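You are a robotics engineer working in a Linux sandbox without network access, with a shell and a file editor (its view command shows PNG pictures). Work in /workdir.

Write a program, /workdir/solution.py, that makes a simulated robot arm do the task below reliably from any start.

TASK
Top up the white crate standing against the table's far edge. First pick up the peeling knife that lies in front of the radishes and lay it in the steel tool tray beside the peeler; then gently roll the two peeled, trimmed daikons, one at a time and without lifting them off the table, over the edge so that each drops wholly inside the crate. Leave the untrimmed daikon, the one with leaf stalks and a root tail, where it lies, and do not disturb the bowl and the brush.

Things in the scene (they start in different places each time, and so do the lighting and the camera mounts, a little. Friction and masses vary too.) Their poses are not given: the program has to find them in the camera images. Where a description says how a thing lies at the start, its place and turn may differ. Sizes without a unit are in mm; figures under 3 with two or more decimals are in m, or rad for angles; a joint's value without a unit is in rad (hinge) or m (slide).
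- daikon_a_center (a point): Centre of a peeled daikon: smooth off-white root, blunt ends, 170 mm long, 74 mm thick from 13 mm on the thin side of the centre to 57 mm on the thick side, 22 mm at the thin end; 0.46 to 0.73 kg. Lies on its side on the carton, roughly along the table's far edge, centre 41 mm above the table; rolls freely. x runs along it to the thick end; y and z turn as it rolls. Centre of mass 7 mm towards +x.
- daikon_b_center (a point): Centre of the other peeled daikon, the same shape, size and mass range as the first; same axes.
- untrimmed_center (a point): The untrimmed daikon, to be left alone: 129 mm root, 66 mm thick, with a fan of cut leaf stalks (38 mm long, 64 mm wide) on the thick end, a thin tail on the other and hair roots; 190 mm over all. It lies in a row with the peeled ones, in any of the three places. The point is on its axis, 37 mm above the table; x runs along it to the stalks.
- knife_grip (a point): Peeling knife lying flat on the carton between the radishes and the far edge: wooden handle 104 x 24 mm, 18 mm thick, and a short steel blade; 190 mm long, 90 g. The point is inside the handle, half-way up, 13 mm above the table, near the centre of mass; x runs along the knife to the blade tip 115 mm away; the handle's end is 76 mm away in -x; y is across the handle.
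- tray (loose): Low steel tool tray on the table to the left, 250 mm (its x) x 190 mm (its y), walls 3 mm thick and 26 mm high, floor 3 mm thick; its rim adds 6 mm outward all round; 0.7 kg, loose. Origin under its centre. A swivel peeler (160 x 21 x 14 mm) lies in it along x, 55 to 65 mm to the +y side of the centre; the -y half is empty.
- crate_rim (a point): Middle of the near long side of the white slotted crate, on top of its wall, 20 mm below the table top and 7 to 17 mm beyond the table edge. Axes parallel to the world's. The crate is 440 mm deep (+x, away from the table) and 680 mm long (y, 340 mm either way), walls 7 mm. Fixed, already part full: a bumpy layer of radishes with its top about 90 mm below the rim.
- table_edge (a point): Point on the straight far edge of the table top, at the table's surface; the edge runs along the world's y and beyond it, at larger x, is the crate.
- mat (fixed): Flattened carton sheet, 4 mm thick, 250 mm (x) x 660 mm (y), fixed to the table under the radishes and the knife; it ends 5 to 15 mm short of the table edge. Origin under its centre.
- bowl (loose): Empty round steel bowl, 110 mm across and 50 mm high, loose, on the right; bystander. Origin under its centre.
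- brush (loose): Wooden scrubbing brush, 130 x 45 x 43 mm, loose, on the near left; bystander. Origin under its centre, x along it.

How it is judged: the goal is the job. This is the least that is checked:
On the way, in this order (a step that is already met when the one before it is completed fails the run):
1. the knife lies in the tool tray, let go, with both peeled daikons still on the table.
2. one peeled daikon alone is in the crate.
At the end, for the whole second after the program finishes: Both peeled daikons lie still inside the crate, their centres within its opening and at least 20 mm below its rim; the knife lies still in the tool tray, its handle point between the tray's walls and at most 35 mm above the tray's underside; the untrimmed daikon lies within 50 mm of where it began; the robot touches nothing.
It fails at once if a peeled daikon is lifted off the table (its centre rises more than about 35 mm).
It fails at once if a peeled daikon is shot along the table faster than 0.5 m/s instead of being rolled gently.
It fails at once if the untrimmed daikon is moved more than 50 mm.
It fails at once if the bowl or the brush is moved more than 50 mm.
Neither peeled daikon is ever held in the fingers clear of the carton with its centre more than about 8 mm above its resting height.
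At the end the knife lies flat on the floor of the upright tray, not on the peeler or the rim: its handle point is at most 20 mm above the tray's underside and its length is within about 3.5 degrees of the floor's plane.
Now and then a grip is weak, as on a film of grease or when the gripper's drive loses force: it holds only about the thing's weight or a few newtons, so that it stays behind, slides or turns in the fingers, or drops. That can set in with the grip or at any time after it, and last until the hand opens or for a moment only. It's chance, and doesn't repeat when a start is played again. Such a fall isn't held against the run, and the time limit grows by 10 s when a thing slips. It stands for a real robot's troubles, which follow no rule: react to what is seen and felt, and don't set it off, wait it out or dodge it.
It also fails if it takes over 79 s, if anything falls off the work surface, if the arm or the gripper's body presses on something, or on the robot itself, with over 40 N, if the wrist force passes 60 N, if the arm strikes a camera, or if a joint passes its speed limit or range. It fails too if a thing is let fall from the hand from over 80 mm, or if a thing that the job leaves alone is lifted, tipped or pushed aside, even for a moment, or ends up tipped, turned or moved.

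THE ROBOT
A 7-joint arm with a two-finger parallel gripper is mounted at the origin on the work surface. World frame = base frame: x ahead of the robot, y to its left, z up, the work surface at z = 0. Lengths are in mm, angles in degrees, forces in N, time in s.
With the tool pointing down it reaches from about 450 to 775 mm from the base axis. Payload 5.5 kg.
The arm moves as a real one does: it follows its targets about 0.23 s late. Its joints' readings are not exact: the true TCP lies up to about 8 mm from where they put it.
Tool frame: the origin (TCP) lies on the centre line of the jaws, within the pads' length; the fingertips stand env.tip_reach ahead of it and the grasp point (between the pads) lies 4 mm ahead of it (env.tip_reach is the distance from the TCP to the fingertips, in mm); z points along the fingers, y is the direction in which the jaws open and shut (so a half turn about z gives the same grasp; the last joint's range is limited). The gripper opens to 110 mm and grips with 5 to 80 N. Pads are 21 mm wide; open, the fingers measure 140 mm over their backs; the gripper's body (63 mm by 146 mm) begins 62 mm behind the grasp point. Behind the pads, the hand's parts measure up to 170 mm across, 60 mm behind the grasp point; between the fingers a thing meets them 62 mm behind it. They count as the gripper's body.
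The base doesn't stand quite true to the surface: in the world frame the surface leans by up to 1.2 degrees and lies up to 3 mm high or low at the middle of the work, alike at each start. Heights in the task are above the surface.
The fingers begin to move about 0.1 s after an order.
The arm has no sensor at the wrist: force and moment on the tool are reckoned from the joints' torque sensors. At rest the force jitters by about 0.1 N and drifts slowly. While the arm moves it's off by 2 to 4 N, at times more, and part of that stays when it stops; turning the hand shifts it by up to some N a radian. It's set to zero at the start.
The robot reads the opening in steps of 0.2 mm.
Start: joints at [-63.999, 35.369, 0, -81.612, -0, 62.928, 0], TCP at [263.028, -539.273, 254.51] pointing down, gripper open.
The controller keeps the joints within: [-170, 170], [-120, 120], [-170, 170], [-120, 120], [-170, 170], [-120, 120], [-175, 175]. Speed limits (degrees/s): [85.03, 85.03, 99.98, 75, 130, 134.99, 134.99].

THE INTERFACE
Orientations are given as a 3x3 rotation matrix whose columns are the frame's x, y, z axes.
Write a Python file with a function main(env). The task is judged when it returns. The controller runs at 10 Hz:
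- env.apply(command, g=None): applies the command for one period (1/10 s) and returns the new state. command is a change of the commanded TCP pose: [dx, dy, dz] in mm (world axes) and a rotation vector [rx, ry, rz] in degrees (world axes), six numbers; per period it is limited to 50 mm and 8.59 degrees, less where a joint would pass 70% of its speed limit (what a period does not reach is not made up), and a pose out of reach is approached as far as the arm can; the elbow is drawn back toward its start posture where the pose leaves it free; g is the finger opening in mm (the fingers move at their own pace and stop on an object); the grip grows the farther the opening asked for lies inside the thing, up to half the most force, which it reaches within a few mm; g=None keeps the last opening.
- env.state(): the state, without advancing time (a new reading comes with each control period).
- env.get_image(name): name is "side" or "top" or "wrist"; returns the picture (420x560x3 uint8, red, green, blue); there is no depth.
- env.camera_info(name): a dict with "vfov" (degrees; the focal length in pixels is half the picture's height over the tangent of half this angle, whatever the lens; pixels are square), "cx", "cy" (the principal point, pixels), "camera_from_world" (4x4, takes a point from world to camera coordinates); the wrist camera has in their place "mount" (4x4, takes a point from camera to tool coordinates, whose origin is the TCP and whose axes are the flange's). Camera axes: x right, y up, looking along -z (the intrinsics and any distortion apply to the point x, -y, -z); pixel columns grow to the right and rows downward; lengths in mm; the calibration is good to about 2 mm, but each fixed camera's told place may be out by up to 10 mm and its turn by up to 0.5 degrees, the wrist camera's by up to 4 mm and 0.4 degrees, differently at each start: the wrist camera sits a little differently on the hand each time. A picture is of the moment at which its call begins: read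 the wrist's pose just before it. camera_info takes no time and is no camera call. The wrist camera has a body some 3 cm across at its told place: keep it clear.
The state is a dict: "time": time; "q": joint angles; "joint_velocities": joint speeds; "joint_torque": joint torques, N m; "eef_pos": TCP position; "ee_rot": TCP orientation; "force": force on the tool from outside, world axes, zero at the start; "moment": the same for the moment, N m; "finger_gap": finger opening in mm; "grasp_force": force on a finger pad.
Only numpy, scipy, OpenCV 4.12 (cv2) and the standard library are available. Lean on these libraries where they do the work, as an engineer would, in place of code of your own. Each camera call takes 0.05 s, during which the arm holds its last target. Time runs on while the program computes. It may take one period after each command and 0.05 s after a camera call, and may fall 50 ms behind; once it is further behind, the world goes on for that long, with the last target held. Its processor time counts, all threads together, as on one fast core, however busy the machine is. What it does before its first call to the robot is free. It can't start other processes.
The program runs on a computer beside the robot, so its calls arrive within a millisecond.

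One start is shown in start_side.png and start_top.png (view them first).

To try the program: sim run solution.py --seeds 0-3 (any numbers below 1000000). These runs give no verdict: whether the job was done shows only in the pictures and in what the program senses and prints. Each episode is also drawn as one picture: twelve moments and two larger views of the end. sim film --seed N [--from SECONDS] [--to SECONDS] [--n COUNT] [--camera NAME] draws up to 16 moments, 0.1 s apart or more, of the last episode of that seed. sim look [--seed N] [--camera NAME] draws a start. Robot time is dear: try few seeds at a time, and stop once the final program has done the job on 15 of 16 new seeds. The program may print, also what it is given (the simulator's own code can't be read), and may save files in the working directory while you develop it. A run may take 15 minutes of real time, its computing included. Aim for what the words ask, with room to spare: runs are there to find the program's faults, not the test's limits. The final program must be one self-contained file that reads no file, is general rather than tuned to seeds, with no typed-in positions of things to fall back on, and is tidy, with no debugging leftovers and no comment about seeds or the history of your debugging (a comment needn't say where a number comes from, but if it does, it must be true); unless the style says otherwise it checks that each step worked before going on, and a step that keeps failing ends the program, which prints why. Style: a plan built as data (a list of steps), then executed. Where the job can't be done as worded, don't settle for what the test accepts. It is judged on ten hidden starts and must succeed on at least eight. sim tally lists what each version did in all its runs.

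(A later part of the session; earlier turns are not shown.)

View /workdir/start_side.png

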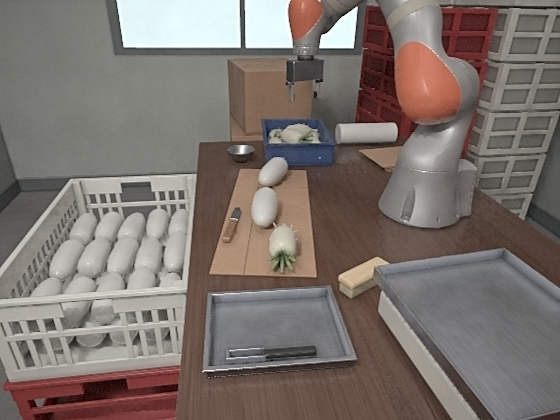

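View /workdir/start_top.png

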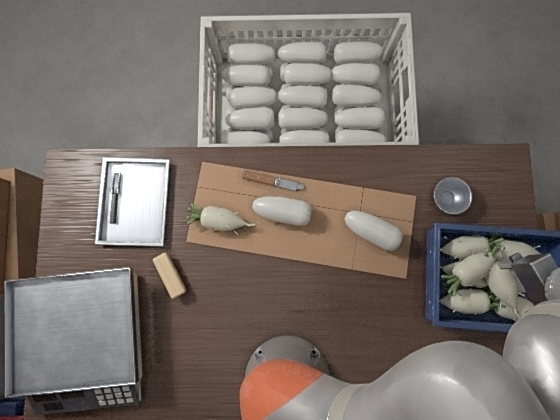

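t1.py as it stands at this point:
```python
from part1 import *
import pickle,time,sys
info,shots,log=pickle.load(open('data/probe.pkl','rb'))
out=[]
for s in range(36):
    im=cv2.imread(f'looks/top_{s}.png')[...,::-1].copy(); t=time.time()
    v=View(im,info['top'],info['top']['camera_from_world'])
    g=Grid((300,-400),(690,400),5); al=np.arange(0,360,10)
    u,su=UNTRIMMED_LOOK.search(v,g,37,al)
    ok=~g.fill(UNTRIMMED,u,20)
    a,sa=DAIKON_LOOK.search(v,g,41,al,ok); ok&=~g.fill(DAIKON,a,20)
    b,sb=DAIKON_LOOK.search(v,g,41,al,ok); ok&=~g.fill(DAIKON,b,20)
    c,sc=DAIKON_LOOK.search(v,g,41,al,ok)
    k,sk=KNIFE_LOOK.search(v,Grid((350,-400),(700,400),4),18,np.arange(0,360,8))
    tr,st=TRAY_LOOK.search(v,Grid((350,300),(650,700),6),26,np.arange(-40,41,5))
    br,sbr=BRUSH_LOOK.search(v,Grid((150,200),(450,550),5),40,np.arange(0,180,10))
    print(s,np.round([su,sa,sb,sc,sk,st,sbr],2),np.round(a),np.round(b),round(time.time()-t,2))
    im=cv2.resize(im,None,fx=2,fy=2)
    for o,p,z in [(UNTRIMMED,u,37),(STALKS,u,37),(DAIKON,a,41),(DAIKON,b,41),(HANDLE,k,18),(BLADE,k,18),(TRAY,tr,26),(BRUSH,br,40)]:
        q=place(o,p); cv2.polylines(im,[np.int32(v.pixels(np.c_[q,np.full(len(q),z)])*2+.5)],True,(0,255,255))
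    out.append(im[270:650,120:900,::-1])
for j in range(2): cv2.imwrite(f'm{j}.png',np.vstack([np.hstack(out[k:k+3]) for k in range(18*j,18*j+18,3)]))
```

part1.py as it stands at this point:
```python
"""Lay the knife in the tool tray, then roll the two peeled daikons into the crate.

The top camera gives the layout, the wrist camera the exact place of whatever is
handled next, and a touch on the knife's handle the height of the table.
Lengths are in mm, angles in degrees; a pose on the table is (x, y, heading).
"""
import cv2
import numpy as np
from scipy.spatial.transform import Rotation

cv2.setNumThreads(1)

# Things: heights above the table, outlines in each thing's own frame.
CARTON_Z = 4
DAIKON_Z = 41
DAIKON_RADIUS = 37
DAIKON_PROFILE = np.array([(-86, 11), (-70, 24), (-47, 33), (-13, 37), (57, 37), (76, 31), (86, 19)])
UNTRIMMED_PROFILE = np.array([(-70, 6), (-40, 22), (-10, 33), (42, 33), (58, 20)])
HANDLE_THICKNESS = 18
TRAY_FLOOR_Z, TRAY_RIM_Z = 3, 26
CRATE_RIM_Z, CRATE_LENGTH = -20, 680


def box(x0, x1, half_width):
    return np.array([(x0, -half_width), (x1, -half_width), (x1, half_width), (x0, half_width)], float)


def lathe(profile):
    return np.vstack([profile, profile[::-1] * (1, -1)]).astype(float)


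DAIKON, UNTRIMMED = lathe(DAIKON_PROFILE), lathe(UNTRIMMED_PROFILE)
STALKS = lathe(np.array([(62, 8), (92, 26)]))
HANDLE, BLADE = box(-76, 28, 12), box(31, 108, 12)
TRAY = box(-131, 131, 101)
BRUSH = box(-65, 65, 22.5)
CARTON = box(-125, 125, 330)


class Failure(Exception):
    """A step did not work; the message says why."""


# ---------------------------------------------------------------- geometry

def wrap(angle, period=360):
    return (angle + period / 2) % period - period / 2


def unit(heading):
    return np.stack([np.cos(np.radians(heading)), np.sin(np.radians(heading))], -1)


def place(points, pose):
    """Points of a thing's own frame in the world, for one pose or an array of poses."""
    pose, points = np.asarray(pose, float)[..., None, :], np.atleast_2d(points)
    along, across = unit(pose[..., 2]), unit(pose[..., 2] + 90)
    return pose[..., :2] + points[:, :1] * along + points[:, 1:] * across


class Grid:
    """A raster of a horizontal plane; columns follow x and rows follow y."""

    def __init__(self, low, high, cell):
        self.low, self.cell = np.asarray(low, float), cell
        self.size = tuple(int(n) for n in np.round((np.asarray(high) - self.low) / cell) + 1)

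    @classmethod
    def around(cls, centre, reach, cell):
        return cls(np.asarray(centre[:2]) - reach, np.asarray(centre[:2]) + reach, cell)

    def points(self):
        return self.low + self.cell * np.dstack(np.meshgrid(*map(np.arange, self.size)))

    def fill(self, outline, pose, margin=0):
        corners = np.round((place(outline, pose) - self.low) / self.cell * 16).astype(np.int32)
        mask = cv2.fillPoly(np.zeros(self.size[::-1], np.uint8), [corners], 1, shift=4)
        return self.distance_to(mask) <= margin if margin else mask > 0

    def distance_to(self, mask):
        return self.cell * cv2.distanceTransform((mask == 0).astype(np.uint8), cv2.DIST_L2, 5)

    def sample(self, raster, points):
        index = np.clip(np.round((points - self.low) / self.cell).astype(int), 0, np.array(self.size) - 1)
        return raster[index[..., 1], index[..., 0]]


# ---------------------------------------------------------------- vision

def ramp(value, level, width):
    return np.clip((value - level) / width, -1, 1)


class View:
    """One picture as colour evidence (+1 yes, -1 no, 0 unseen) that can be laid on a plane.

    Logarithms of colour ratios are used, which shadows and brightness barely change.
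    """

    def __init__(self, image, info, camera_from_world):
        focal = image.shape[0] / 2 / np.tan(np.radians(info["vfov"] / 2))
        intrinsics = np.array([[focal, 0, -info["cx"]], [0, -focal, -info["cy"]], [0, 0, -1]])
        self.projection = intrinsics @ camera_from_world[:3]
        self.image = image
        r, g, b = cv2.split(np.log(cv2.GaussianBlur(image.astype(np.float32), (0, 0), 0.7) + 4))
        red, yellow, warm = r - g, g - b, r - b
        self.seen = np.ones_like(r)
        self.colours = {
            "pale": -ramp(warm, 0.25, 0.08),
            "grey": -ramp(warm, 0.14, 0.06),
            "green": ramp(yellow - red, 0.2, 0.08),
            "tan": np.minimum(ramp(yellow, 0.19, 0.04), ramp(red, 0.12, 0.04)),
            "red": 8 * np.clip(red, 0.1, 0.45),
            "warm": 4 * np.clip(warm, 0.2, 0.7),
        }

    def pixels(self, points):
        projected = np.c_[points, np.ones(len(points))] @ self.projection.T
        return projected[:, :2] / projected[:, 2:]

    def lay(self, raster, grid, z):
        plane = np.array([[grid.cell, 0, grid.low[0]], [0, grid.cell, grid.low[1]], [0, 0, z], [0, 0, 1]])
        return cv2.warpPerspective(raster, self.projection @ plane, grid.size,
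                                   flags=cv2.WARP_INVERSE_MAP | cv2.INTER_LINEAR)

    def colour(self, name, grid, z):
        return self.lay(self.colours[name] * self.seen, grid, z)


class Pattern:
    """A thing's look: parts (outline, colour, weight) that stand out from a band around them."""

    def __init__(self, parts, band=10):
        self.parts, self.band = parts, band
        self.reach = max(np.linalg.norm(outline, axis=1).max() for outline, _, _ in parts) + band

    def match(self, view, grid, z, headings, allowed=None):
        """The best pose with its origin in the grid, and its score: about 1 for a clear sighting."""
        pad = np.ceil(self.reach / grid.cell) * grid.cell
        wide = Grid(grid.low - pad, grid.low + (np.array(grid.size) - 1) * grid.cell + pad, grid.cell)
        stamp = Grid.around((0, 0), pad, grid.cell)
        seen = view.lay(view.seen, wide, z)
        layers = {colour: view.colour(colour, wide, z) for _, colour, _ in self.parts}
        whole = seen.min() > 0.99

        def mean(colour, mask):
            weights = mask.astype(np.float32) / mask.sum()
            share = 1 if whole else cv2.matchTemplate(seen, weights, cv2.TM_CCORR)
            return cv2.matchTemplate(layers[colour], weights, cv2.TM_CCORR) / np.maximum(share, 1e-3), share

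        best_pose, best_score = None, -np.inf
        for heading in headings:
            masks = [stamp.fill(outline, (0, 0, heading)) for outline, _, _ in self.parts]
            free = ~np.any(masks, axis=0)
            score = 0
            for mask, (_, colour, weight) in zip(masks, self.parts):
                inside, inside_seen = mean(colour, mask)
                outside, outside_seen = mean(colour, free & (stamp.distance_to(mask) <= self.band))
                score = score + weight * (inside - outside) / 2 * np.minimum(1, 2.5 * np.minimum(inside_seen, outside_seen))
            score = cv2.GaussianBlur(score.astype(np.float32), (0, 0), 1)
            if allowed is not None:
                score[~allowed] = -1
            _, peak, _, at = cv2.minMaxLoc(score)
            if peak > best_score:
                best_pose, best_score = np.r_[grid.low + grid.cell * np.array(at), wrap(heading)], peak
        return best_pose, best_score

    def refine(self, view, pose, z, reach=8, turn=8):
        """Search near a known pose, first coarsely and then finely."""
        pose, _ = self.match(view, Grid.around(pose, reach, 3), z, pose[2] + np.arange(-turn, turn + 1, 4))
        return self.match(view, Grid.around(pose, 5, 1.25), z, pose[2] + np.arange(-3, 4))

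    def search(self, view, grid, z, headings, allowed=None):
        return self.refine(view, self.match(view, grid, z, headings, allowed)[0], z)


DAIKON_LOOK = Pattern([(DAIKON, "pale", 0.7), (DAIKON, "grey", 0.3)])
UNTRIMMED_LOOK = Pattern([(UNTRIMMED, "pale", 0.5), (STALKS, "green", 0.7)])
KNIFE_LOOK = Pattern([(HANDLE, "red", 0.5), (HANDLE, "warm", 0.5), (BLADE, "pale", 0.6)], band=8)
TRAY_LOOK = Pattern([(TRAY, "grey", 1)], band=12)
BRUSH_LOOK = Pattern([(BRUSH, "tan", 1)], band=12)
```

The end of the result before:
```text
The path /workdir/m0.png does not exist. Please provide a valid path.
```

```bash
cd /workdir; sed -i 's|weights = mask.astype(np.float32) / mask.sum()|weights = (mask / mask.sum()).astype(np.float32)|' part1.py; python3 t1.py
```

View /workdir/m0.png

```text
0 [0.74 0.86 0.85 0.41 0.53 0.76 0.36] [503. -16.  76.] [476. 222. -84.] 3.13
1 [0.83 0.86 0.87 0.37 0.53 0.91 0.62] [462. 268.  77.] [ 446.   66. -125.] 3.97
2 [0.82 0.87 0.85 0.41 0.56 0.7  0.48] [468. -41. -90.] [ 458. -240.  -77.] 3.09
3 [0.79 0.86 0.81 0.34 0.48 0.86 0.49] [444.   6.  81.] [ 496. -219.   -1.] 3.0
4 [0.77 0.87 0.86 0.36 0.48 0.89 0.54] [482.  26.  32.] [461. 184. 166.] 3.13
5 [0.75 0.86 0.81 0.4  0.52 0.64 0.57] [ 494. -248.  158.] [464. 199.  79.] 3.41
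6 [0.73 0.83 0.82 0.37 0.47 0.83 0.46] [502.  13. 141.] [459. 217. -58.] 3.14
7 [0.78 0.83 0.83 0.28 0.52 0.91 0.43] [448.  79.  14.] [ 476. -146.  -74.] 3.31
8 [0.78 0.87 0.86 0.44 0.48 0.71 0.46] [457. -41.  98.] [ 481.  211. -173.] 3.16
9 [0.85 0.85 0.85 0.44 0.56 0.88 0.35] [ 475. -178.  -87.] [396. 228.  26.] 3.48
10 [0.8  0.85 0.83 0.4  0.46 0.44 0.36] [ 499. -201. -118.] [527.   4.  53.] 3.27
11 [0.76 0.85 0.86 0.32 0.59 0.8  0.51] [458. 210.   1.] [ 498.   -9. -103.] 3.25
12 [0.8  0.85 0.81 0.34 0.54 0.67 0.43] [424.  66. -77.] [426. 303. 164.] 3.29
13 [0.85 0.72 0.7  0.39 0.46 0.41 0.28] [499. 188.  74.] [ 593. -297.    2.] 3.15
14 [0.8  0.8  0.8  0.38 0.49 0.51 0.42] [534.  34. 166.] [ 530. -275.  -44.] 2.93
15 [0.86 0.84 0.83 0.36 0.47 0.69 0.37] [ 474.  182. -114.] [ 506. -226. -144.] 2.9
16 [0.75 0.85 0.87 0.41 0.59 0.94 0.5 ] [501. 225. 176.] [443. -18. -86.] 3.01
17 [0.71 0.83 0.83 0.35 0.45 0.71 0.45] [452. 158. -81.] [496. -32. 172.] 3.06
18 [0.77 0.85 0.76 0.3  0.45 0.73 0.36] [445.  21.  75.] [536. 261. -18.] 3.23
19 [0.75 0.87 0.81 0.42 0.5  0.35 0.41] [ 456.  -75. -163.] [ 413.  254. -101.] 2.93
20 [0.82 0.86 0.77 0.31 0.53 0.49 0.36] [ 488.   -1. -111.] [ 485. -250.  -86.] 2.91
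21 [0.78 0.82 0.82 0.42 0.47 0.46 0.2 ] [509. -39.  -8.] [ 491. -241.   13.] 3.21
22 [0.79 0.78 0.75 0.27 0.4  0.83 0.28] [ 480. -287.  114.] [512. 180.  91.] 2.92
23 [0.75 0.89 0.87 0.42 0.53 0.73 0.36] [458.  25.  79.] [496. 180.   8.] 3.47
24 [0.87 0.86 0.87 0.29 0.58 0.78 0.41] [527. 216. -74.] [ 465. -211.   56.] 3.06
25 [0.81 0.84 0.81 0.41 0.44 0.77 0.38] [ 516. -181.  109.] [552. 150.  81.] 2.99
26 [0.78 0.85 0.86 0.31 0.46 0.4  0.31] [418. 200. -71.] [518. -14. 123.] 3.0
27 [0.77 0.88 0.86 0.39 0.47 0.87 0.57] [ 521.   26. -102.] [548. 226.  49.] 2.87
28 [0.8  0.87 0.87 0.4  0.59 0.91 0.43] [ 411. -184.    7.] [434.  14. -86.] 2.9
29 [0.67 0.84 0.83 0.36 0.51 0.73 0.51] [500. 221. 114.] [520.  -7.   4.] 2.94
30 [0.78 0.81 0.8  0.33 0.55 0.72 0.39] [ 510. -262.  -82.] [495. 178.  79.] 2.79
31 [0.79 0.87 0.87 0.44 0.53 0.8  0.56] [ 529. -204.    0.] [519. -15. 156.] 2.97
32 [0.79 0.86 0.84 0.3  0.56 0.63 0.44] [480.  34. -66.] [ 502. -189.  -86.] 2.98
33 [0.82 0.86 0.82 0.41 0.6  0.77 0.46] [476. -21. 118.] [ 490. -252.  -96.] 3.01
34 [0.86 0.86 0.86 0.39 0.58 0.73 0.33] [451. 199. 122.] [ 466. -192.  -65.] 3.02
35 [0.8  0.78 0.7  0.21 0.45 0.39 0.22] [ 460. -248.   82.] [498. 164. -11.] 3.36
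```

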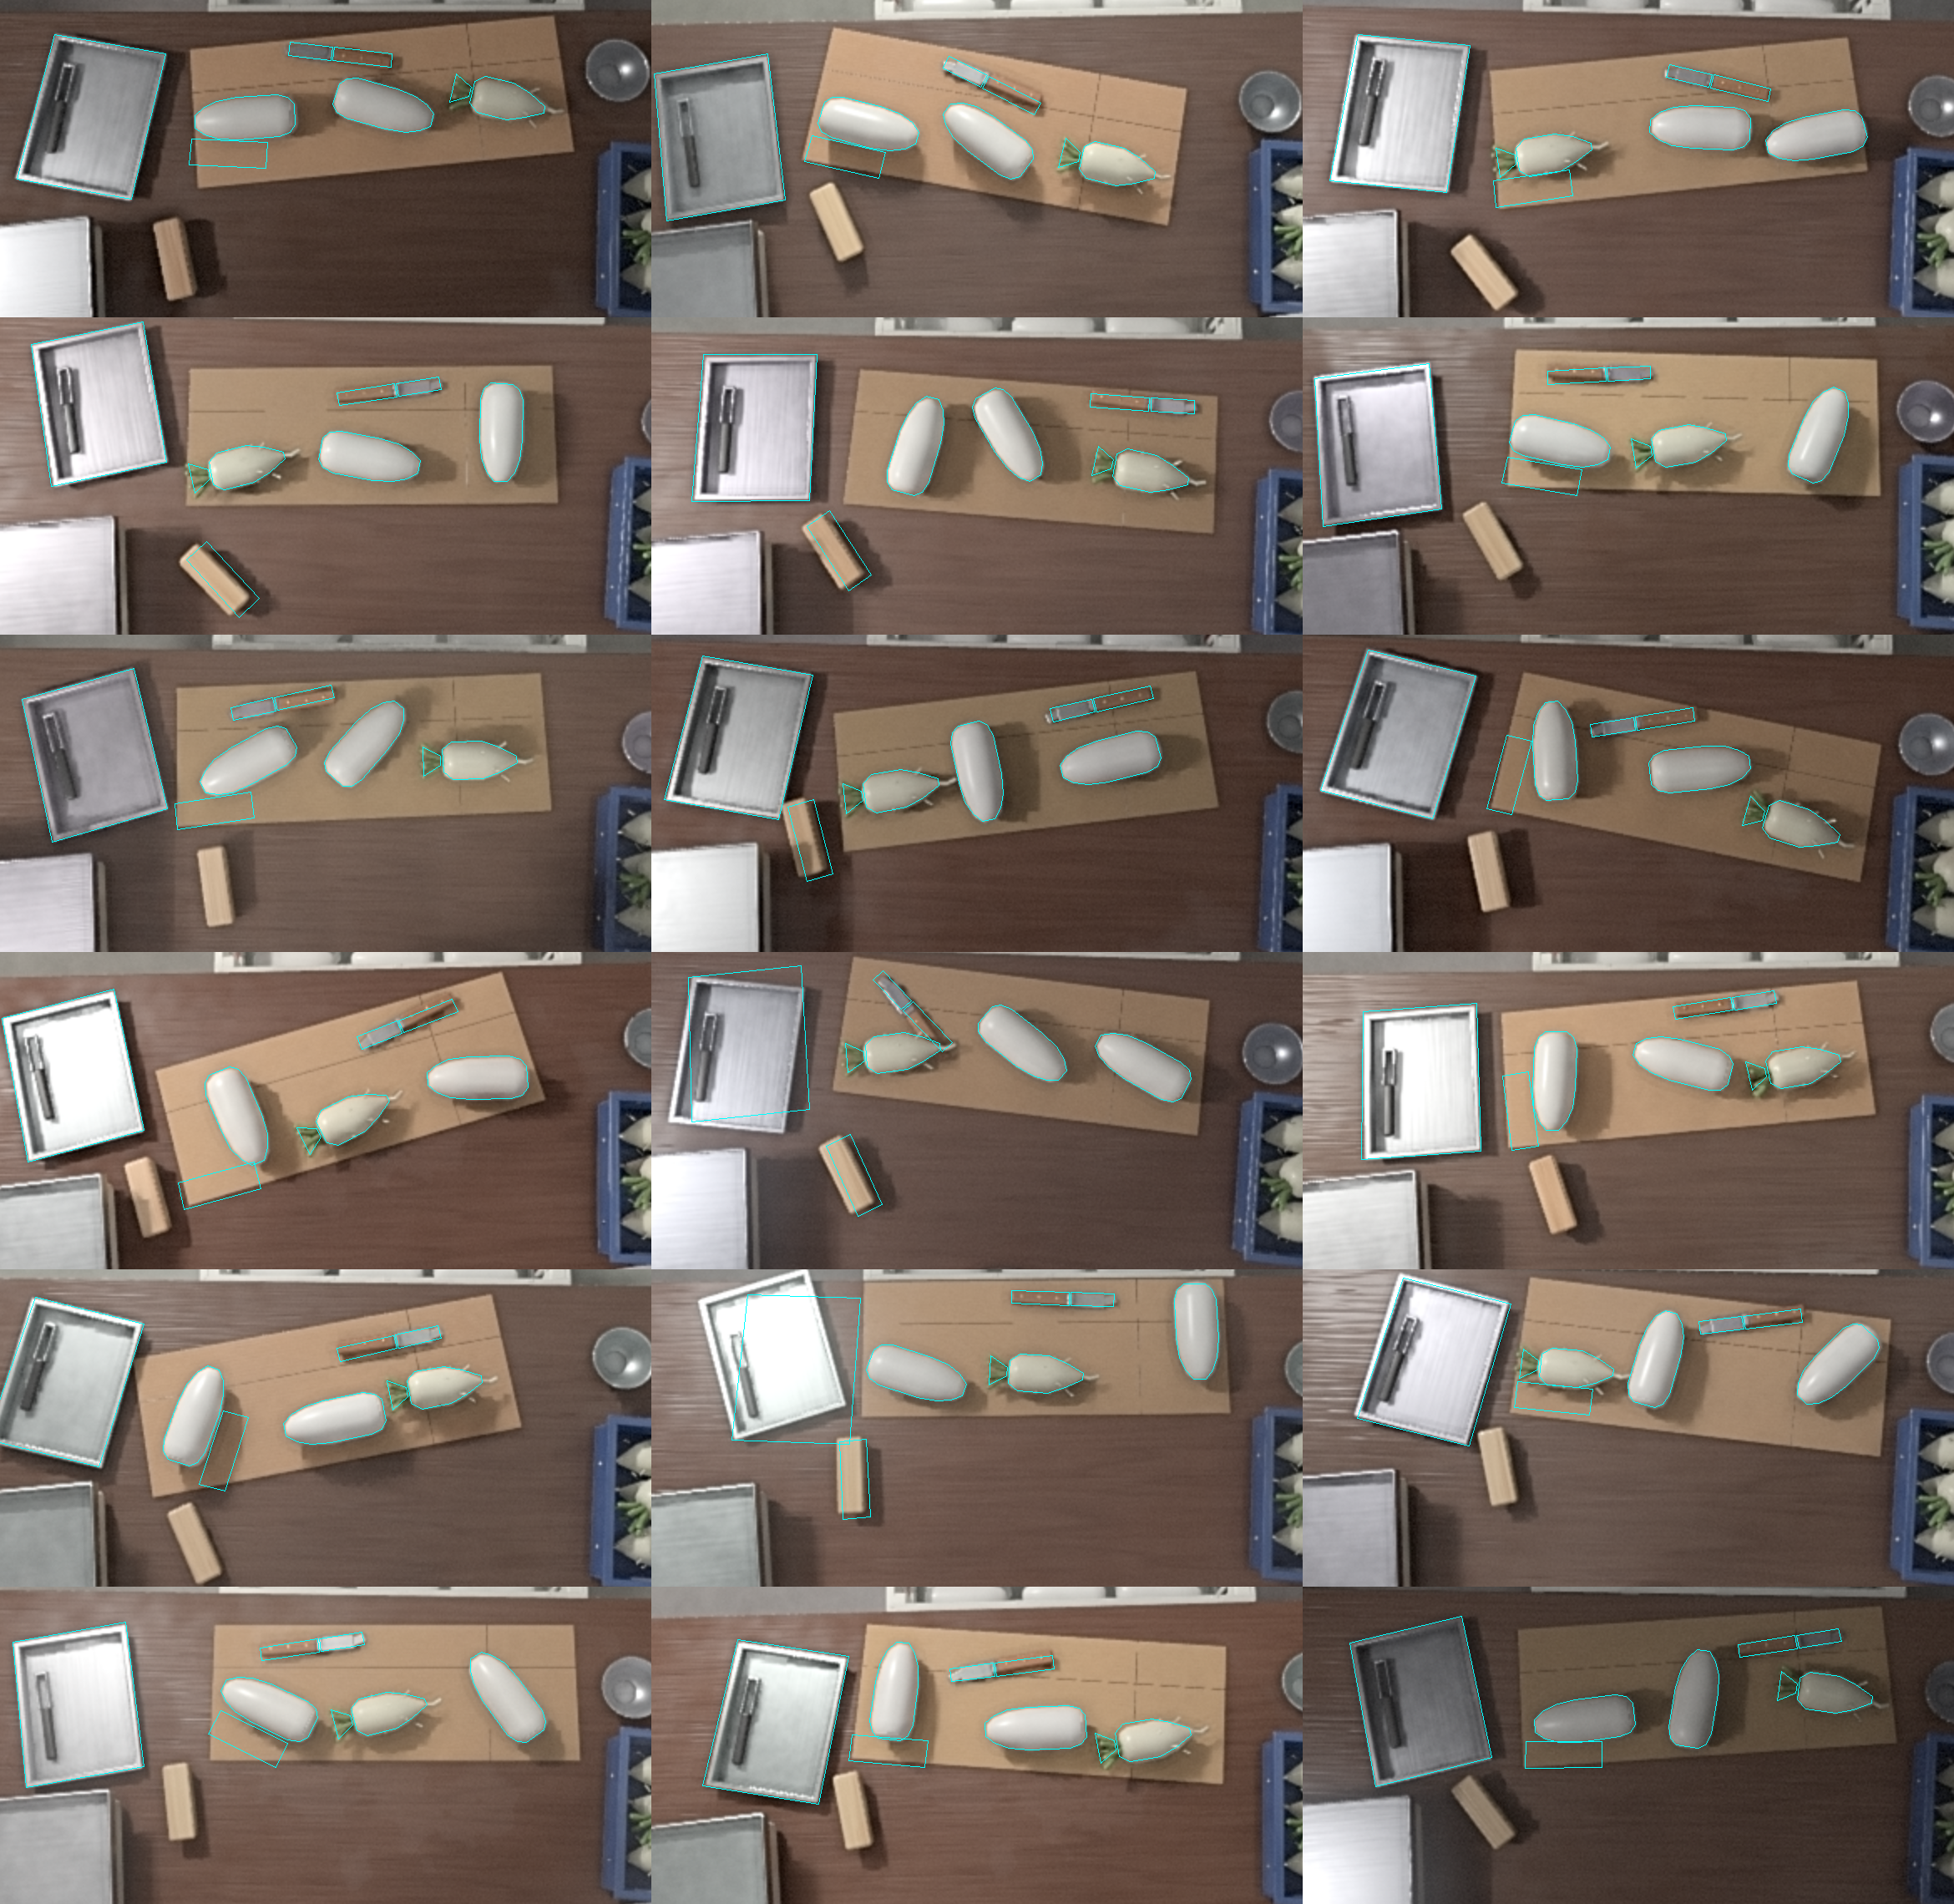

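```bash
cd /workdir; cat > armx.py <<'E'

class Arm:
    def __init__(s,env):
        s.env=env; st=env.state(); s.p=np.array(st['eef_pos']); s.R=np.array(st['ee_rot']); s.st=st; s.log=[]
    def step(s,p,R=None,g=None):
        R=s.R if R is None else R
        s.st=s.env.apply(np.r_[p-s.p,Rotation.from_matrix(R@s.R.T).as_rotvec(degrees=True)],g); s.p=np.array(p,float); s.R=R; s.log.append(s.st)
    def wait(s,n,g=None):
        for i in range(n): s.step(s.p,g=g)
    def go(s,p,yaw,v=20,w=6,g=None,settle=5,cb=None,tilt=0):
        R=Rotation.from_euler('zy',[yaw,tilt],degrees=True).as_matrix()@np.diag([-1.,1,-1])
        p0,R0=s.p,s.R; d=np.array(p)+[0,0,17]-p0; r=Rotation.from_matrix(R@R0.T).as_rotvec()
        n=int(max(np.linalg.norm(d)/v,np.degrees(np.linalg.norm(r))/w))+1
        for i in range(1,n+1):
            s.step(p0+d*i/n,Rotation.from_rotvec(r*i/n).as_matrix()@R0,g)
            if cb and cb(): return
        s.wait(settle)
    def wrist(s):
        st=s.env.state(); im=s.env.get_image('wrist'); i=s.env.camera_info('wrist')
        T=np.eye(4);T[:3,:3]=st['ee_rot'];T[:3,3]=st['eef_pos']
        v=View(im,i,np.linalg.inv(T@i['mount'])); v.seen[350:]=0; v.st=st
        return v
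E
cat part1.py armx.py > exp1.py; cat >> exp1.py <<'E'
import pickle
def main(env):
    np.set_printoptions(precision=1,suppress=True,linewidth=150)
    A=Arm(env); i=env.camera_info('top'); v=View(env.get_image('top'),i,i['camera_from_world']); pics=[]
    a,_=DAIKON_LOOK.search(v,Grid((400,100),(600,300),6),41,np.arange(0,360,15))
    b,_=DAIKON_LOOK.search(v,Grid((400,-350),(600,-150),6),41,np.arange(0,360,15))
    def pr():
        print(round(A.st['time'],1),A.st['eef_pos']-[0,0,17],A.st['force'],round(A.st['finger_gap'],1),round(A.st['grasp_force'],1))
    def snap():
        pr(); pics.append((A.env.state(),env.get_image('wrist'),env.get_image('side')))
    A.go([b[0],b[1],220],0,g=110)
    A.go([b[0],b[1],150],0)
    w=A.wrist(); b2,sc=DAIKON_LOOK.refine(w,b,41,20); print(b,b2,sc); b=b2
    # side push with two fingers
    h=wrap(b[2]+90,180); c=b[:2]+20*unit(b[2]); d=unit(h)
    A.go([*(c-65*d),100],h,g=40); A.go([*(c-65*d),22],h); snap()
    A.go([*(c+10*d),22],h,v=3,cb=snap,settle=0)
    for k in range(12): A.wait(1); snap()
    n1=len(pics)
    A.go([*(c+10*d),150],h,g=110,settle=0)
    A.go([a[0],a[1],150],0)
    w=A.wrist(); a2,sc=DAIKON_LOOK.refine(w,a,41,20); print(a,a2,sc); a=a2
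    A.go([a[0]+100,a[1],25],0,g=0); pr()
    f0=A.st['force'][2]
    def guard():
        pr(); return A.st['force'][2]-f0>4
    A.go([a[0]+100,a[1],-10],0,v=1.2,cb=guard)
    A.step(A.st['eef_pos']+[0,0,1]);pr()
    for k in range(5): A.wait(1); pr()
    A.go([a[0]+100,a[1],100],0,g=95,settle=0)
    yaw=wrap(a[2],180); c=a[:2]+15*unit(a[2]); d=unit(wrap(a[2]+90,180))
    A.go([*c,100],yaw); A.go([*c,26],yaw); pr()
    for g in (85,80,78,76,75,74,73,72,71): A.wait(2,g); pr()
    A.wait(3,79); snap()
    A.go([*(c+100*d),26],yaw,v=3,cb=snap,settle=0)
    A.wait(4);snap()
    A.wait(1,110)
    for k in range(8): A.wait(1); snap()
    pickle.dump((pics,n1),open('data/exp1.pkl','wb'))
E
sim run exp1.py --seeds 30
```

```text
seed 30: stopped at 20.94 s: the force at the wrist passed 60 N (20.94 s, 1.38 s of it while the program computed)
  peaks (forces smoothed over 0.04 s; joint_speed as a share of its limit): {'wrist_N': 60.32, 'joint_speed': 0.37}
  printed:
    [ 498.8 -283.   -86. ] [ 505.8 -280.8  -86. ] 0.7558252811431885
    6.3 [ 442.3 -305.2   22.6] [-0.5 -1.2  0.6] 40.0 0.0
    6.5 [ 442.3 -305.2   22.1] [-0.8 -1.1  0.5] 40.0 0.0
    6.7 [ 444.4 -305.1   22. ] [-1.  -1.  -0.2] 40.0 0.0
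    6.9 [ 447.3 -304.9   22. ] [-1.6 -1.2 -0.4] 40.0 0.0
    7.1 [ 450.2 -304.7   22. ] [-2.  -0.6 -0.4] 40.0 0.0
    7.3 [ 453.2 -304.5   22. ] [-2.   0.  -0.3] 40.0 0.0
    7.5 [ 456.2 -304.3   22. ] [-1.5 -0.1 -0.4] 40.0 0.0
    7.7 [ 459.2 -304.1   22. ] [-1.6  0.3 -0.1] 40.0 0.0
    7.9 [ 462.2 -303.8   22. ] [-1.5  0.7 -0.3] 40.0 0.0
    8.1 [ 465.  -303.6   22. ] [-5.   1.2  3. ] 40.0 1.5
    8.3 [ 468.  -303.5   22. ] [-5.   0.3  3.1] 40.0 1.6
    8.5 [ 471.  -303.3   22. ] [-4.1 -0.2  3. ] 40.0 1.6
    8.7 [ 474. -303.   22.] [-4.3 -0.3  2.7] 40.0 1.6
    8.9 [ 477.  -302.8   22. ] [-5.  -0.6  2.2] 40.0 1.6
    9.1 [ 480.  -302.6   22. ] [-4.7 -0.7  2.3] 40.0 1.6
    9.3 [ 482.9 -302.4   22. ] [-5.4 -0.8  3. ] 40.0 1.6
    9.5 [ 485.9 -302.2   22. ] [-5.3 -1.3  2.7] 40.0 1.6
    9.7 [ 488.9 -302.    22. ] [-5.6 -1.   3.7] 40.0 1.7
    9.9 [ 491.9 -301.8   22. ] [-5.4 -0.9  3.8] 40.0 1.6
    10.1 [ 494.9 -301.6   22. ] [-4.8 -0.6  3.5] 40.0 1.6
    10.3 [ 497.9 -301.4   22. ] [-5.1 -0.5  3.3] 40.0 1.7
    10.5 [ 500.9 -301.2   22. ] [-5.1 -0.8  3.1] 40.0 1.6
    10.7 [ 503.9 -301.    22. ] [-5.7 -1.   3.1] 40.0 1.7
    10.9 [ 506.9 -300.8   22. ] [-5.4 -0.9  2.3] 40.0 1.7
    11.1 [ 509.9 -300.6   22. ] [-5.1 -0.9  2. ] 40.0 1.6
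    11.3 [ 512.9 -300.4   22. ] [-5.4 -1.   2.6] 40.0 1.7
    11.5 [ 515.9 -300.1   22. ] [-4.8 -1.4  3.3] 40.0 1.6
    11.7 [ 516.8 -300.1   22. ] [-5.5 -1.3  3.1] 40.0 1.7
    11.9 [ 516.9 -300.1   22. ] [-6.5 -1.2  4.1] 40.0 2.1
    12.1 [ 516.9 -300.1   22. ] [-5.6 -1.4  2.7] 40.0 1.7
    12.3 [ 516.9 -300.1   22. ] [-5.7 -1.3  2.9] 40.0 1.7
    12.5 [ 516.9 -300.1   22. ] [-5.7 -1.2  2.8] 40.0 1.7
    12.7 [ 516.9 -300.1   22. ] [-5.7 -1.5  2.6] 40.0 1.7
    12.9 [ 516.9 -300.1   22. ] [-5.8 -1.3  2.8] 40.0 1.7
    13.1 [ 516.9 -300.1   22. ] [-5.7 -1.3  2.6] 40.0 1.7
    13.3 [ 516.9 -300.1   22. ] [-5.8 -1.4  2.7] 40.0 1.7
    13.5 [ 516.9 -300.1   22. ] [-5.8 -1.3  2.6] 40.0 1.7
    13.7 [ 516.9 -300.1   22. ] [-5.8 -1.3  2.7] 40.0 1.7
    [ 509.   159.2 -106. ] [ 519.   173.5 -102. ] 0.7405039072036743
    18.9 [618.6 173.5  25.4] [-1.8 -0.4  0.7] 0.5 0.0
    19.0 [618.9 173.5  25.1] [-1.8 -0.5  0.8] 0.5 0.0
    19.1 [619.  173.5  24.7] [-2.  -0.6  0.9] 0.5 0.0
    19.2 [619.  173.5  23.8] [-1.9 -0.7  0.6] 0.5 0.0
    19.3 [619.  173.5  22.8] [-1.7 -1.4  0.6] 0.5 0.0
    19.4 [619.  173.5  21.7] [-1.6 -0.8  0.4] 0.5 0.0
    19.5 [619.  173.5  20.5] [-1.2 -0.4  0.8] 0.5 0.0
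    19.6 [619.  173.5  19.4] [-0.9 -0.8  0.6] 0.5 0.0
    19.7 [619.  173.5  18.2] [-1.1 -0.4  0.4] 0.5 0.0
    19.8 [619.  173.5  17. ] [-1.1 -0.9  0.5] 0.5 0.0
    19.9 [619.  173.5  15.9] [-1.5 -1.   0.3] 0.5 0.0
    20.0 [619.  173.5  14.7] [-1.2 -0.7  0.3] 0.5 0.0
    20.1 [619.  173.5  13.5] [-1.1 -0.6  0.8] 0.5 0.0
    20.2 [619.  173.5  12.4] [-1.1 -0.4  1. ] 0.5 0.0
    20.3 [619.  173.5  11.2] [-1.2  0.1  0.6] 0.5 0.0
    20.4 [619.  173.5  10. ] [-0.6  0.   0.3] 0.5 0.0
    20.5 [619.  173.5   8.9] [-1.  -0.   0.7] 0.5 0.0
    20.6 [619.  173.5   7.7] [-1.1 -0.1  0.5] 0.5 0.0
    20.7 [619.  173.5   6.5] [-0.6 -0.3  0.8] 0.5 0.0
    20.8 [619.  173.5   5.9] [-10.9  -3.1  35.4] 0.5 17.3
    20.9 [619.1 173.5   5.7] [-21.2  -5.9  63.9] 0.5 31.5
seed 30 drawn, picture: /workdir/pics/film_2_30.png
1 run
```

```bash
cd /workdir; sim film --seed 30 --from 7.5 --to 16 --n 12 --camera wrist
```

```text
picture: /workdir/pics/part_0_30.png
```

View /workdir/pics/part_0_30.png

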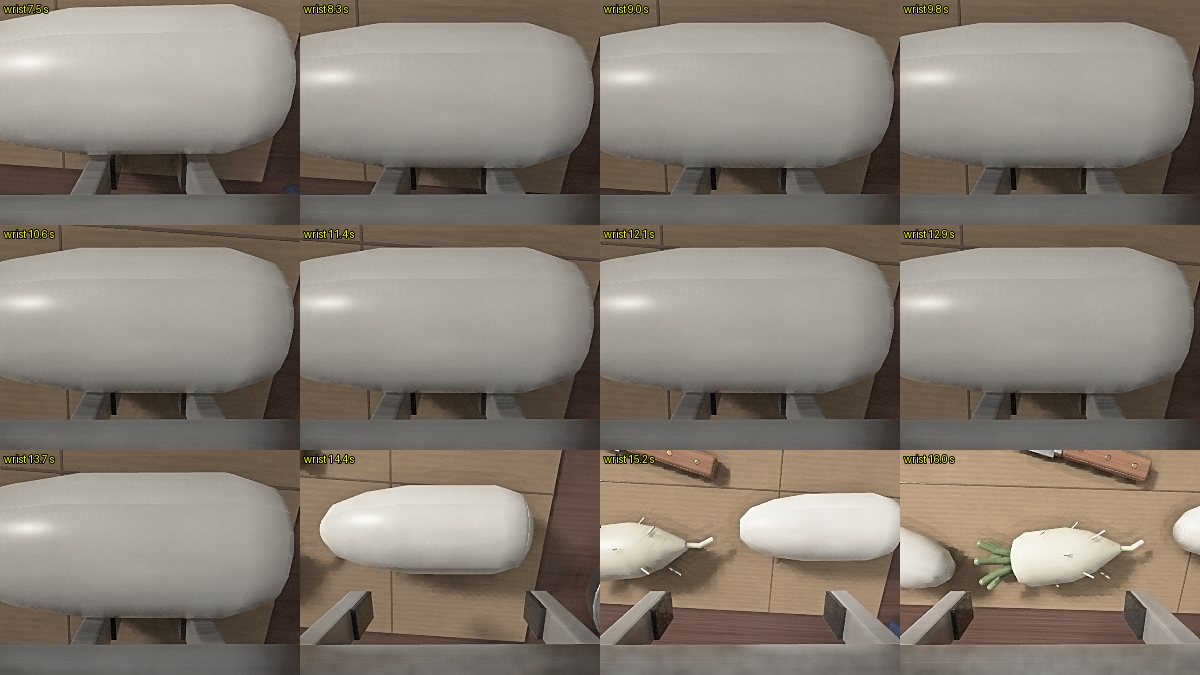

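```bash
cd /workdir; cat part1.py armx.py > exp2.py; cat >> exp2.py <<'E'
import pickle
def main(env):
    np.set_printoptions(precision=1,suppress=True,linewidth=150)
    A=Arm(env); i=env.camera_info('top'); v=View(env.get_image('top'),i,i['camera_from_world']); pics=[]
    a,_=DAIKON_LOOK.search(v,Grid((400,100),(600,300),6),41,np.arange(0,360,15))
    b,_=DAIKON_LOOK.search(v,Grid((400,-350),(600,-150),6),41,np.arange(0,360,15))
    def pr():
        print(round(A.st['time'],1),A.st['eef_pos']-[0,0,17],A.st['force'],round(A.st['finger_gap'],1),round(A.st['grasp_force'],1))
    def snap():
        pr(); pics.append((A.env.state(),env.get_image('wrist')))
        pickle.dump(pics[-1],fo); fo.flush()
    fo=open('data/exp2.pkl','wb')
    def look(b):
        A.go([b[0],b[1],150],0,g=110,v=25)
        w=A.wrist(); b2,sc=DAIKON_LOOK.refine(w,b,41,40); print('look',b2,sc); return b2
    A.go([b[0],b[1],220],0,g=110,settle=0)
    b=look(b)
    print('finger back')
    h=wrap(b[2]+90,180); c=b[:2]+10*unit(b[2]); d=unit(h)
    A.go([*(c-62*d),100],h-90,g=0,settle=0); A.go([*(c-62*d),22],h-90); snap()
    A.go([*(c-22*d),22],h-90,v=3,cb=snap,settle=0)
    for k in range(5): A.wait(1); snap()
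    A.go([*(c-35*d),22],h-90,settle=0); A.go([*(c-35*d),120],h-90,settle=0)
    b=look(b+[30,0,0])
    print('rising')
    h=wrap(b[2]+90,180); c=b[:2]+20*unit(b[2]); d=unit(h)
    A.go([*(c-58*d),100],h,g=40,settle=0); A.go([*(c-58*d),14],h); A.go([*(c-50*d),14],h,settle=0); snap()
    A.go([*(c-20*d),48],h,v=4,cb=snap,settle=0)
    for k in range(8): A.wait(1); snap()
    A.go([*(c-20*d),150],h,settle=0)
    b=look(b+[30,0,0])
    a=look(a)
    print('grip')
    yaw=wrap(a[2],180)-0; yaw=-abs(yaw) if False else yaw
    c=a[:2]+15*unit(a[2]); d=unit(wrap(a[2]+90,180))
    A.go([*c,100],yaw,g=95,settle=0); A.go([*c,26],yaw); pr()
    for g in (85,80,78,76,75,74,73,72,71): A.wait(3,g); pr()
    A.wait(3,95);A.go([*c,100],yaw,settle=0)
    print('wedge')
    h=wrap(a[2]+90,180); c=a[:2]+20*unit(a[2])
    A.go([*(c-60*d),100],h,g=40,settle=0,tilt=-17); A.go([*(c-60*d),18],h,tilt=-17); snap(); print(A.st['q'])
    A.go([*(c+10*d),18],h,v=4,cb=snap,settle=0,tilt=-17)
    for k in range(8): A.wait(1); snap()
E
sim run exp2.py --seeds 30
```

```text
seed 30: ran (34.77 s, 2.12 s of it while the program computed)
  peaks (forces smoothed over 0.04 s; joint_speed as a share of its limit): {'wrist_N': 5.44, 'joint_speed': 0.41}
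  printed:
    look [ 505.5 -281.   -86. ] 0.757160484790802
    finger back
    5.9 [ 444.3 -295.3   22.6] [-0.   0.6  0.7] 0.5 0.0
    6.0 [ 444.4 -295.3   22.1] [-0.5  0.5  1. ] 0.5 0.0
    6.2 [ 445.9 -295.2   22. ] [-0.8  0.5  1.1] 0.5 0.0
    6.3 [ 448.4 -295.    22. ] [-0.2 -0.1  0.1] 0.5 0.0
    6.5 [ 451.2 -294.8   22. ] [-0.1  0.8 -0.2] 0.5 0.0
    6.6 [ 454.  -294.6   22. ] [-0.6  1.2 -0.8] 0.5 0.0
    6.8 [ 456.8 -294.4   22. ] [-0.6  0.5 -0.9] 0.5 0.0
    6.9 [ 459.5 -294.2   22. ] [-4.4  1.2  2.4] 0.5 1.7
    7.1 [ 462.3 -294.    22. ] [-4.8  1.3  2.5] 0.5 1.7
    7.2 [ 465.2 -293.9   22. ] [-4.7  1.5  2.3] 0.5 1.6
    7.4 [ 468.  -293.7   22. ] [-4.7  1.1  2.5] 0.5 1.6
    7.5 [ 470.9 -293.5   22. ] [-4.   1.   2.6] 0.5 1.6
    7.7 [ 473.7 -293.3   22. ] [-4.   1.4  2.9] 0.5 1.6
    7.8 [ 476.6 -293.1   22. ] [-3.9  0.9  2.9] 0.5 1.6
    8.0 [ 479.4 -292.9   22. ] [-3.7  2.   3.2] 0.5 1.6
    8.1 [ 482.3 -292.7   22. ] [-3.9  2.1  3.6] 0.5 1.6
    8.3 [ 483.6 -292.6   22. ] [-3.9  1.5  4.1] 0.5 1.6
    8.4 [ 483.9 -292.6   22. ] [-4.4  1.8  4.7] 0.5 2.0
    8.6 [ 484.  -292.6   22. ] [-4.2  1.4  4. ] 0.5 1.8
    8.7 [ 484.  -292.6   22. ] [-4.1  1.3  4. ] 0.5 1.8
    look [ 530.2 -280.2  -88. ] 0.7212888598442078
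    rising
    13.6 [ 473.1 -302.3   14.2] [-1.7 -0.5  0.5] 40.0 0.0
    13.8 [ 477.2 -302.1   14.1] [-1.6 -0.4 -0.6] 40.0 0.0
    13.9 [ 481.3 -302.    15.5] [-2.1 -0.1 -0.5] 40.0 0.0
    14.1 [ 484.3 -301.9   18. ] [-2.  -0.3 -1.4] 40.0 0.0
    14.2 [ 486.9 -301.8   20.7] [-1.9 -0.9 -0.6] 40.0 0.0
    14.4 [ 489.3 -301.7   23.5] [-2.8 -0.6 -0.2] 40.0 0.7
    14.5 [ 491.7 -301.5   26.3] [-3.3  0.7  1.5] 40.0 1.2
    14.7 [ 494.4 -301.5   29.2] [-0.8 -0.1  0.7] 40.0 0.0
    14.8 [ 496.9 -301.4   32. ] [-1.2  0.7 -0. ] 40.0 0.0
    15.0 [ 499.4 -301.4   34.9] [-1.  -0.2 -0.7] 40.0 0.0
    15.1 [ 501.9 -301.3   37.7] [-1.7 -0.3 -0.7] 40.0 0.1
    15.3 [ 504.2 -301.1   40.5] [-3.3 -0.2 -0.2] 40.0 1.1
    15.4 [ 506.7 -301.    43.3] [-4.3  0.1  0.6] 40.0 1.4
    15.6 [ 509.3 -301.    46.2] [-1.6 -1.1 -1.2] 40.0 0.0
    15.7 [ 510.5 -301.    47.5] [-1.6 -0.3 -0.5] 40.0 0.0
    15.9 [ 510.9 -300.9   47.9] [-1.3 -0.4 -0.6] 40.0 0.0
    16.0 [ 510.9 -300.9   48. ] [-1.5 -0.6 -0.6] 40.0 0.0
    16.2 [ 511.  -300.9   48. ] [-1.6 -0.5 -0.7] 40.0 0.0
    16.3 [ 511.  -300.9   48. ] [-1.4 -0.5 -0.7] 40.0 0.0
    16.5 [ 511.  -300.9   48. ] [-1.7 -0.5 -0.7] 40.0 0.0
    16.6 [ 511.  -300.9   48. ] [-1.6 -0.6 -0.7] 40.0 0.0
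    look [ 560.5 -279.5  -90. ] 0.7434190511703491
    look [ 518.2  172.2 -102. ] 0.7390720248222351
    grip
    23.5 [515.1 157.6  26.5] [-0.3 -1.9  0.5] 95.0 0.0
    23.8 [515.1 157.6  26. ] [-0.5 -2.1  0.8] 85.2 0.0
    24.1 [515.3 157.5  26. ] [ 1.  -2.8  1.5] 80.0 1.0
    24.4 [515.5 157.5  26.1] [ 2.  -3.1  2.3] 78.1 1.6
    24.7 [515.4 157.5  26.1] [ 1.9 -3.   2.3] 76.1 1.6
    25.0 [515.5 157.5  26.1] [ 2.1 -3.   2.3] 75.0 1.6
    25.3 [515.5 157.5  26.1] [ 2.1 -2.9  2.3] 74.0 1.6
    25.6 [515.4 157.5  26.1] [ 2.  -2.6  2.6] 73.4 19.0
    25.9 [515.4 157.6  26.1] [ 1.6 -2.6  2.7] 73.2 39.9
    26.2 [515.4 157.6  26.1] [ 1.6 -2.6  2.5] 73.2 39.9
    wedge
    29.5 [455.4 165.1  18.5] [-1.6  0.3 -0.4] 40.0 0.0
    [  34.3   43.4  -12.6 -118.8   20.1    3.4   18.3]
    29.7 [455.4 165.1  18.1] [-2.4  0.   0.2] 40.0 0.0
    29.8 [457.5 164.7  18. ] [-2.6 -0.1 -0.5] 40.0 0.0
    30.0 [460.8 164.   18. ] [-2.5 -1.1 -0.7] 40.0 0.0
    30.1 [464.5 163.2  18. ] [-2.7 -0.8 -0.9] 40.0 0.0
    30.3 [468.1 162.5  18. ] [-5.   0.6  0.8] 40.0 1.0
    30.4 [471.9 161.7  17.9] [-4.8  1.3  1.2] 40.0 1.2
    30.6 [475.6 160.9  17.9] [-4.7  0.9  0.9] 40.0 1.2
    30.7 [479.5 160.1  17.9] [-4.5  0.4  0.7] 40.0 1.2
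    30.9 [483.3 159.3  17.9] [-4.4  0.6  0.7] 40.0 1.2
    31.0 [487.1 158.5  17.9] [-4.2  1.6  0.7] 40.0 1.2
    31.2 [490.9 157.6  17.9] [-4.1  1.1  1. ] 40.0 1.2
    31.3 [494.7 156.8  17.9] [-3.7  1.1  1.4] 40.0 1.2
    31.5 [498.5 156.   17.9] [-3.6  1.7  1.6] 40.0 1.2
    31.6 [502.3 155.2  17.9] [-3.3  0.8  1.5] 40.0 1.2
    31.8 [506.1 154.4  17.9] [-4.2  1.1  1.5] 40.0 1.2
    31.9 [509.9 153.6  17.9] [-5.1  1.2  0.3] 40.0 1.2
    32.1 [513.7 152.8  17.9] [-5.   0.8 -0.1] 40.0 1.2
    32.2 [517.5 152.   17.9] [-5.2  0.7  0.9] 40.0 1.2
    32.4 [521.3 151.2  17.9] [-4.8  0.4  1.2] 40.0 1.2
    32.5 [523.  150.8  17.9] [-5.6  0.1  0.8] 40.0 1.2
    32.7 [523.5 150.7  17.9] [-5.6 -0.   0.8] 40.0 1.1
    32.8 [523.6 150.6  17.9] [-6.   0.1  1.1] 40.0 1.3
    33.0 [523.6 150.7  17.9] [-6.   0.3  1.2] 40.0 1.3
    33.1 [523.7 150.7  17.9] [-5.9  0.3  1.4] 40.0 1.3
    33.3 [523.7 150.6  17.9] [-6.1  0.4  1.3] 40.0 1.4
    33.4 [523.7 150.6  17.9] [-6.   0.4  1.2] 40.0 1.4
seed 30 drawn, picture: /workdir/pics/film_3_30.png
1 run
```

```bash
cd /workdir; cat > v2.py <<'E'
import pickle,cv2,numpy as np
f=open('data/exp2.pkl','rb');P=[]
try:
    while 1:P.append(pickle.load(f))
except EOFError: pass
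out=[]
for k in [6,10,14,19, 24,27,30,33,36,40, 46,50,54,58,62,66]:
    s,im=P[k]; g=cv2.cvtColor(im,cv2.COLOR_RGB2GRAY).astype(np.float32)
    e=np.clip(128+25*(cv2.GaussianBlur(g,(0,0),1.2)-cv2.GaussianBlur(g,(0,0),4)),0,255).astype(np.uint8)[:360]
    cv2.putText(e,'%.1f x=%.0f'%(s['time'],s['eef_pos'][0]),(5,350),0,.8,255,2); out.append(e)
cv2.imwrite('m.png',np.vstack([np.hstack(out[k:k+4]) for k in range(0,16,4)]))
E
python3 v2.py
```

View /workdir/m.png

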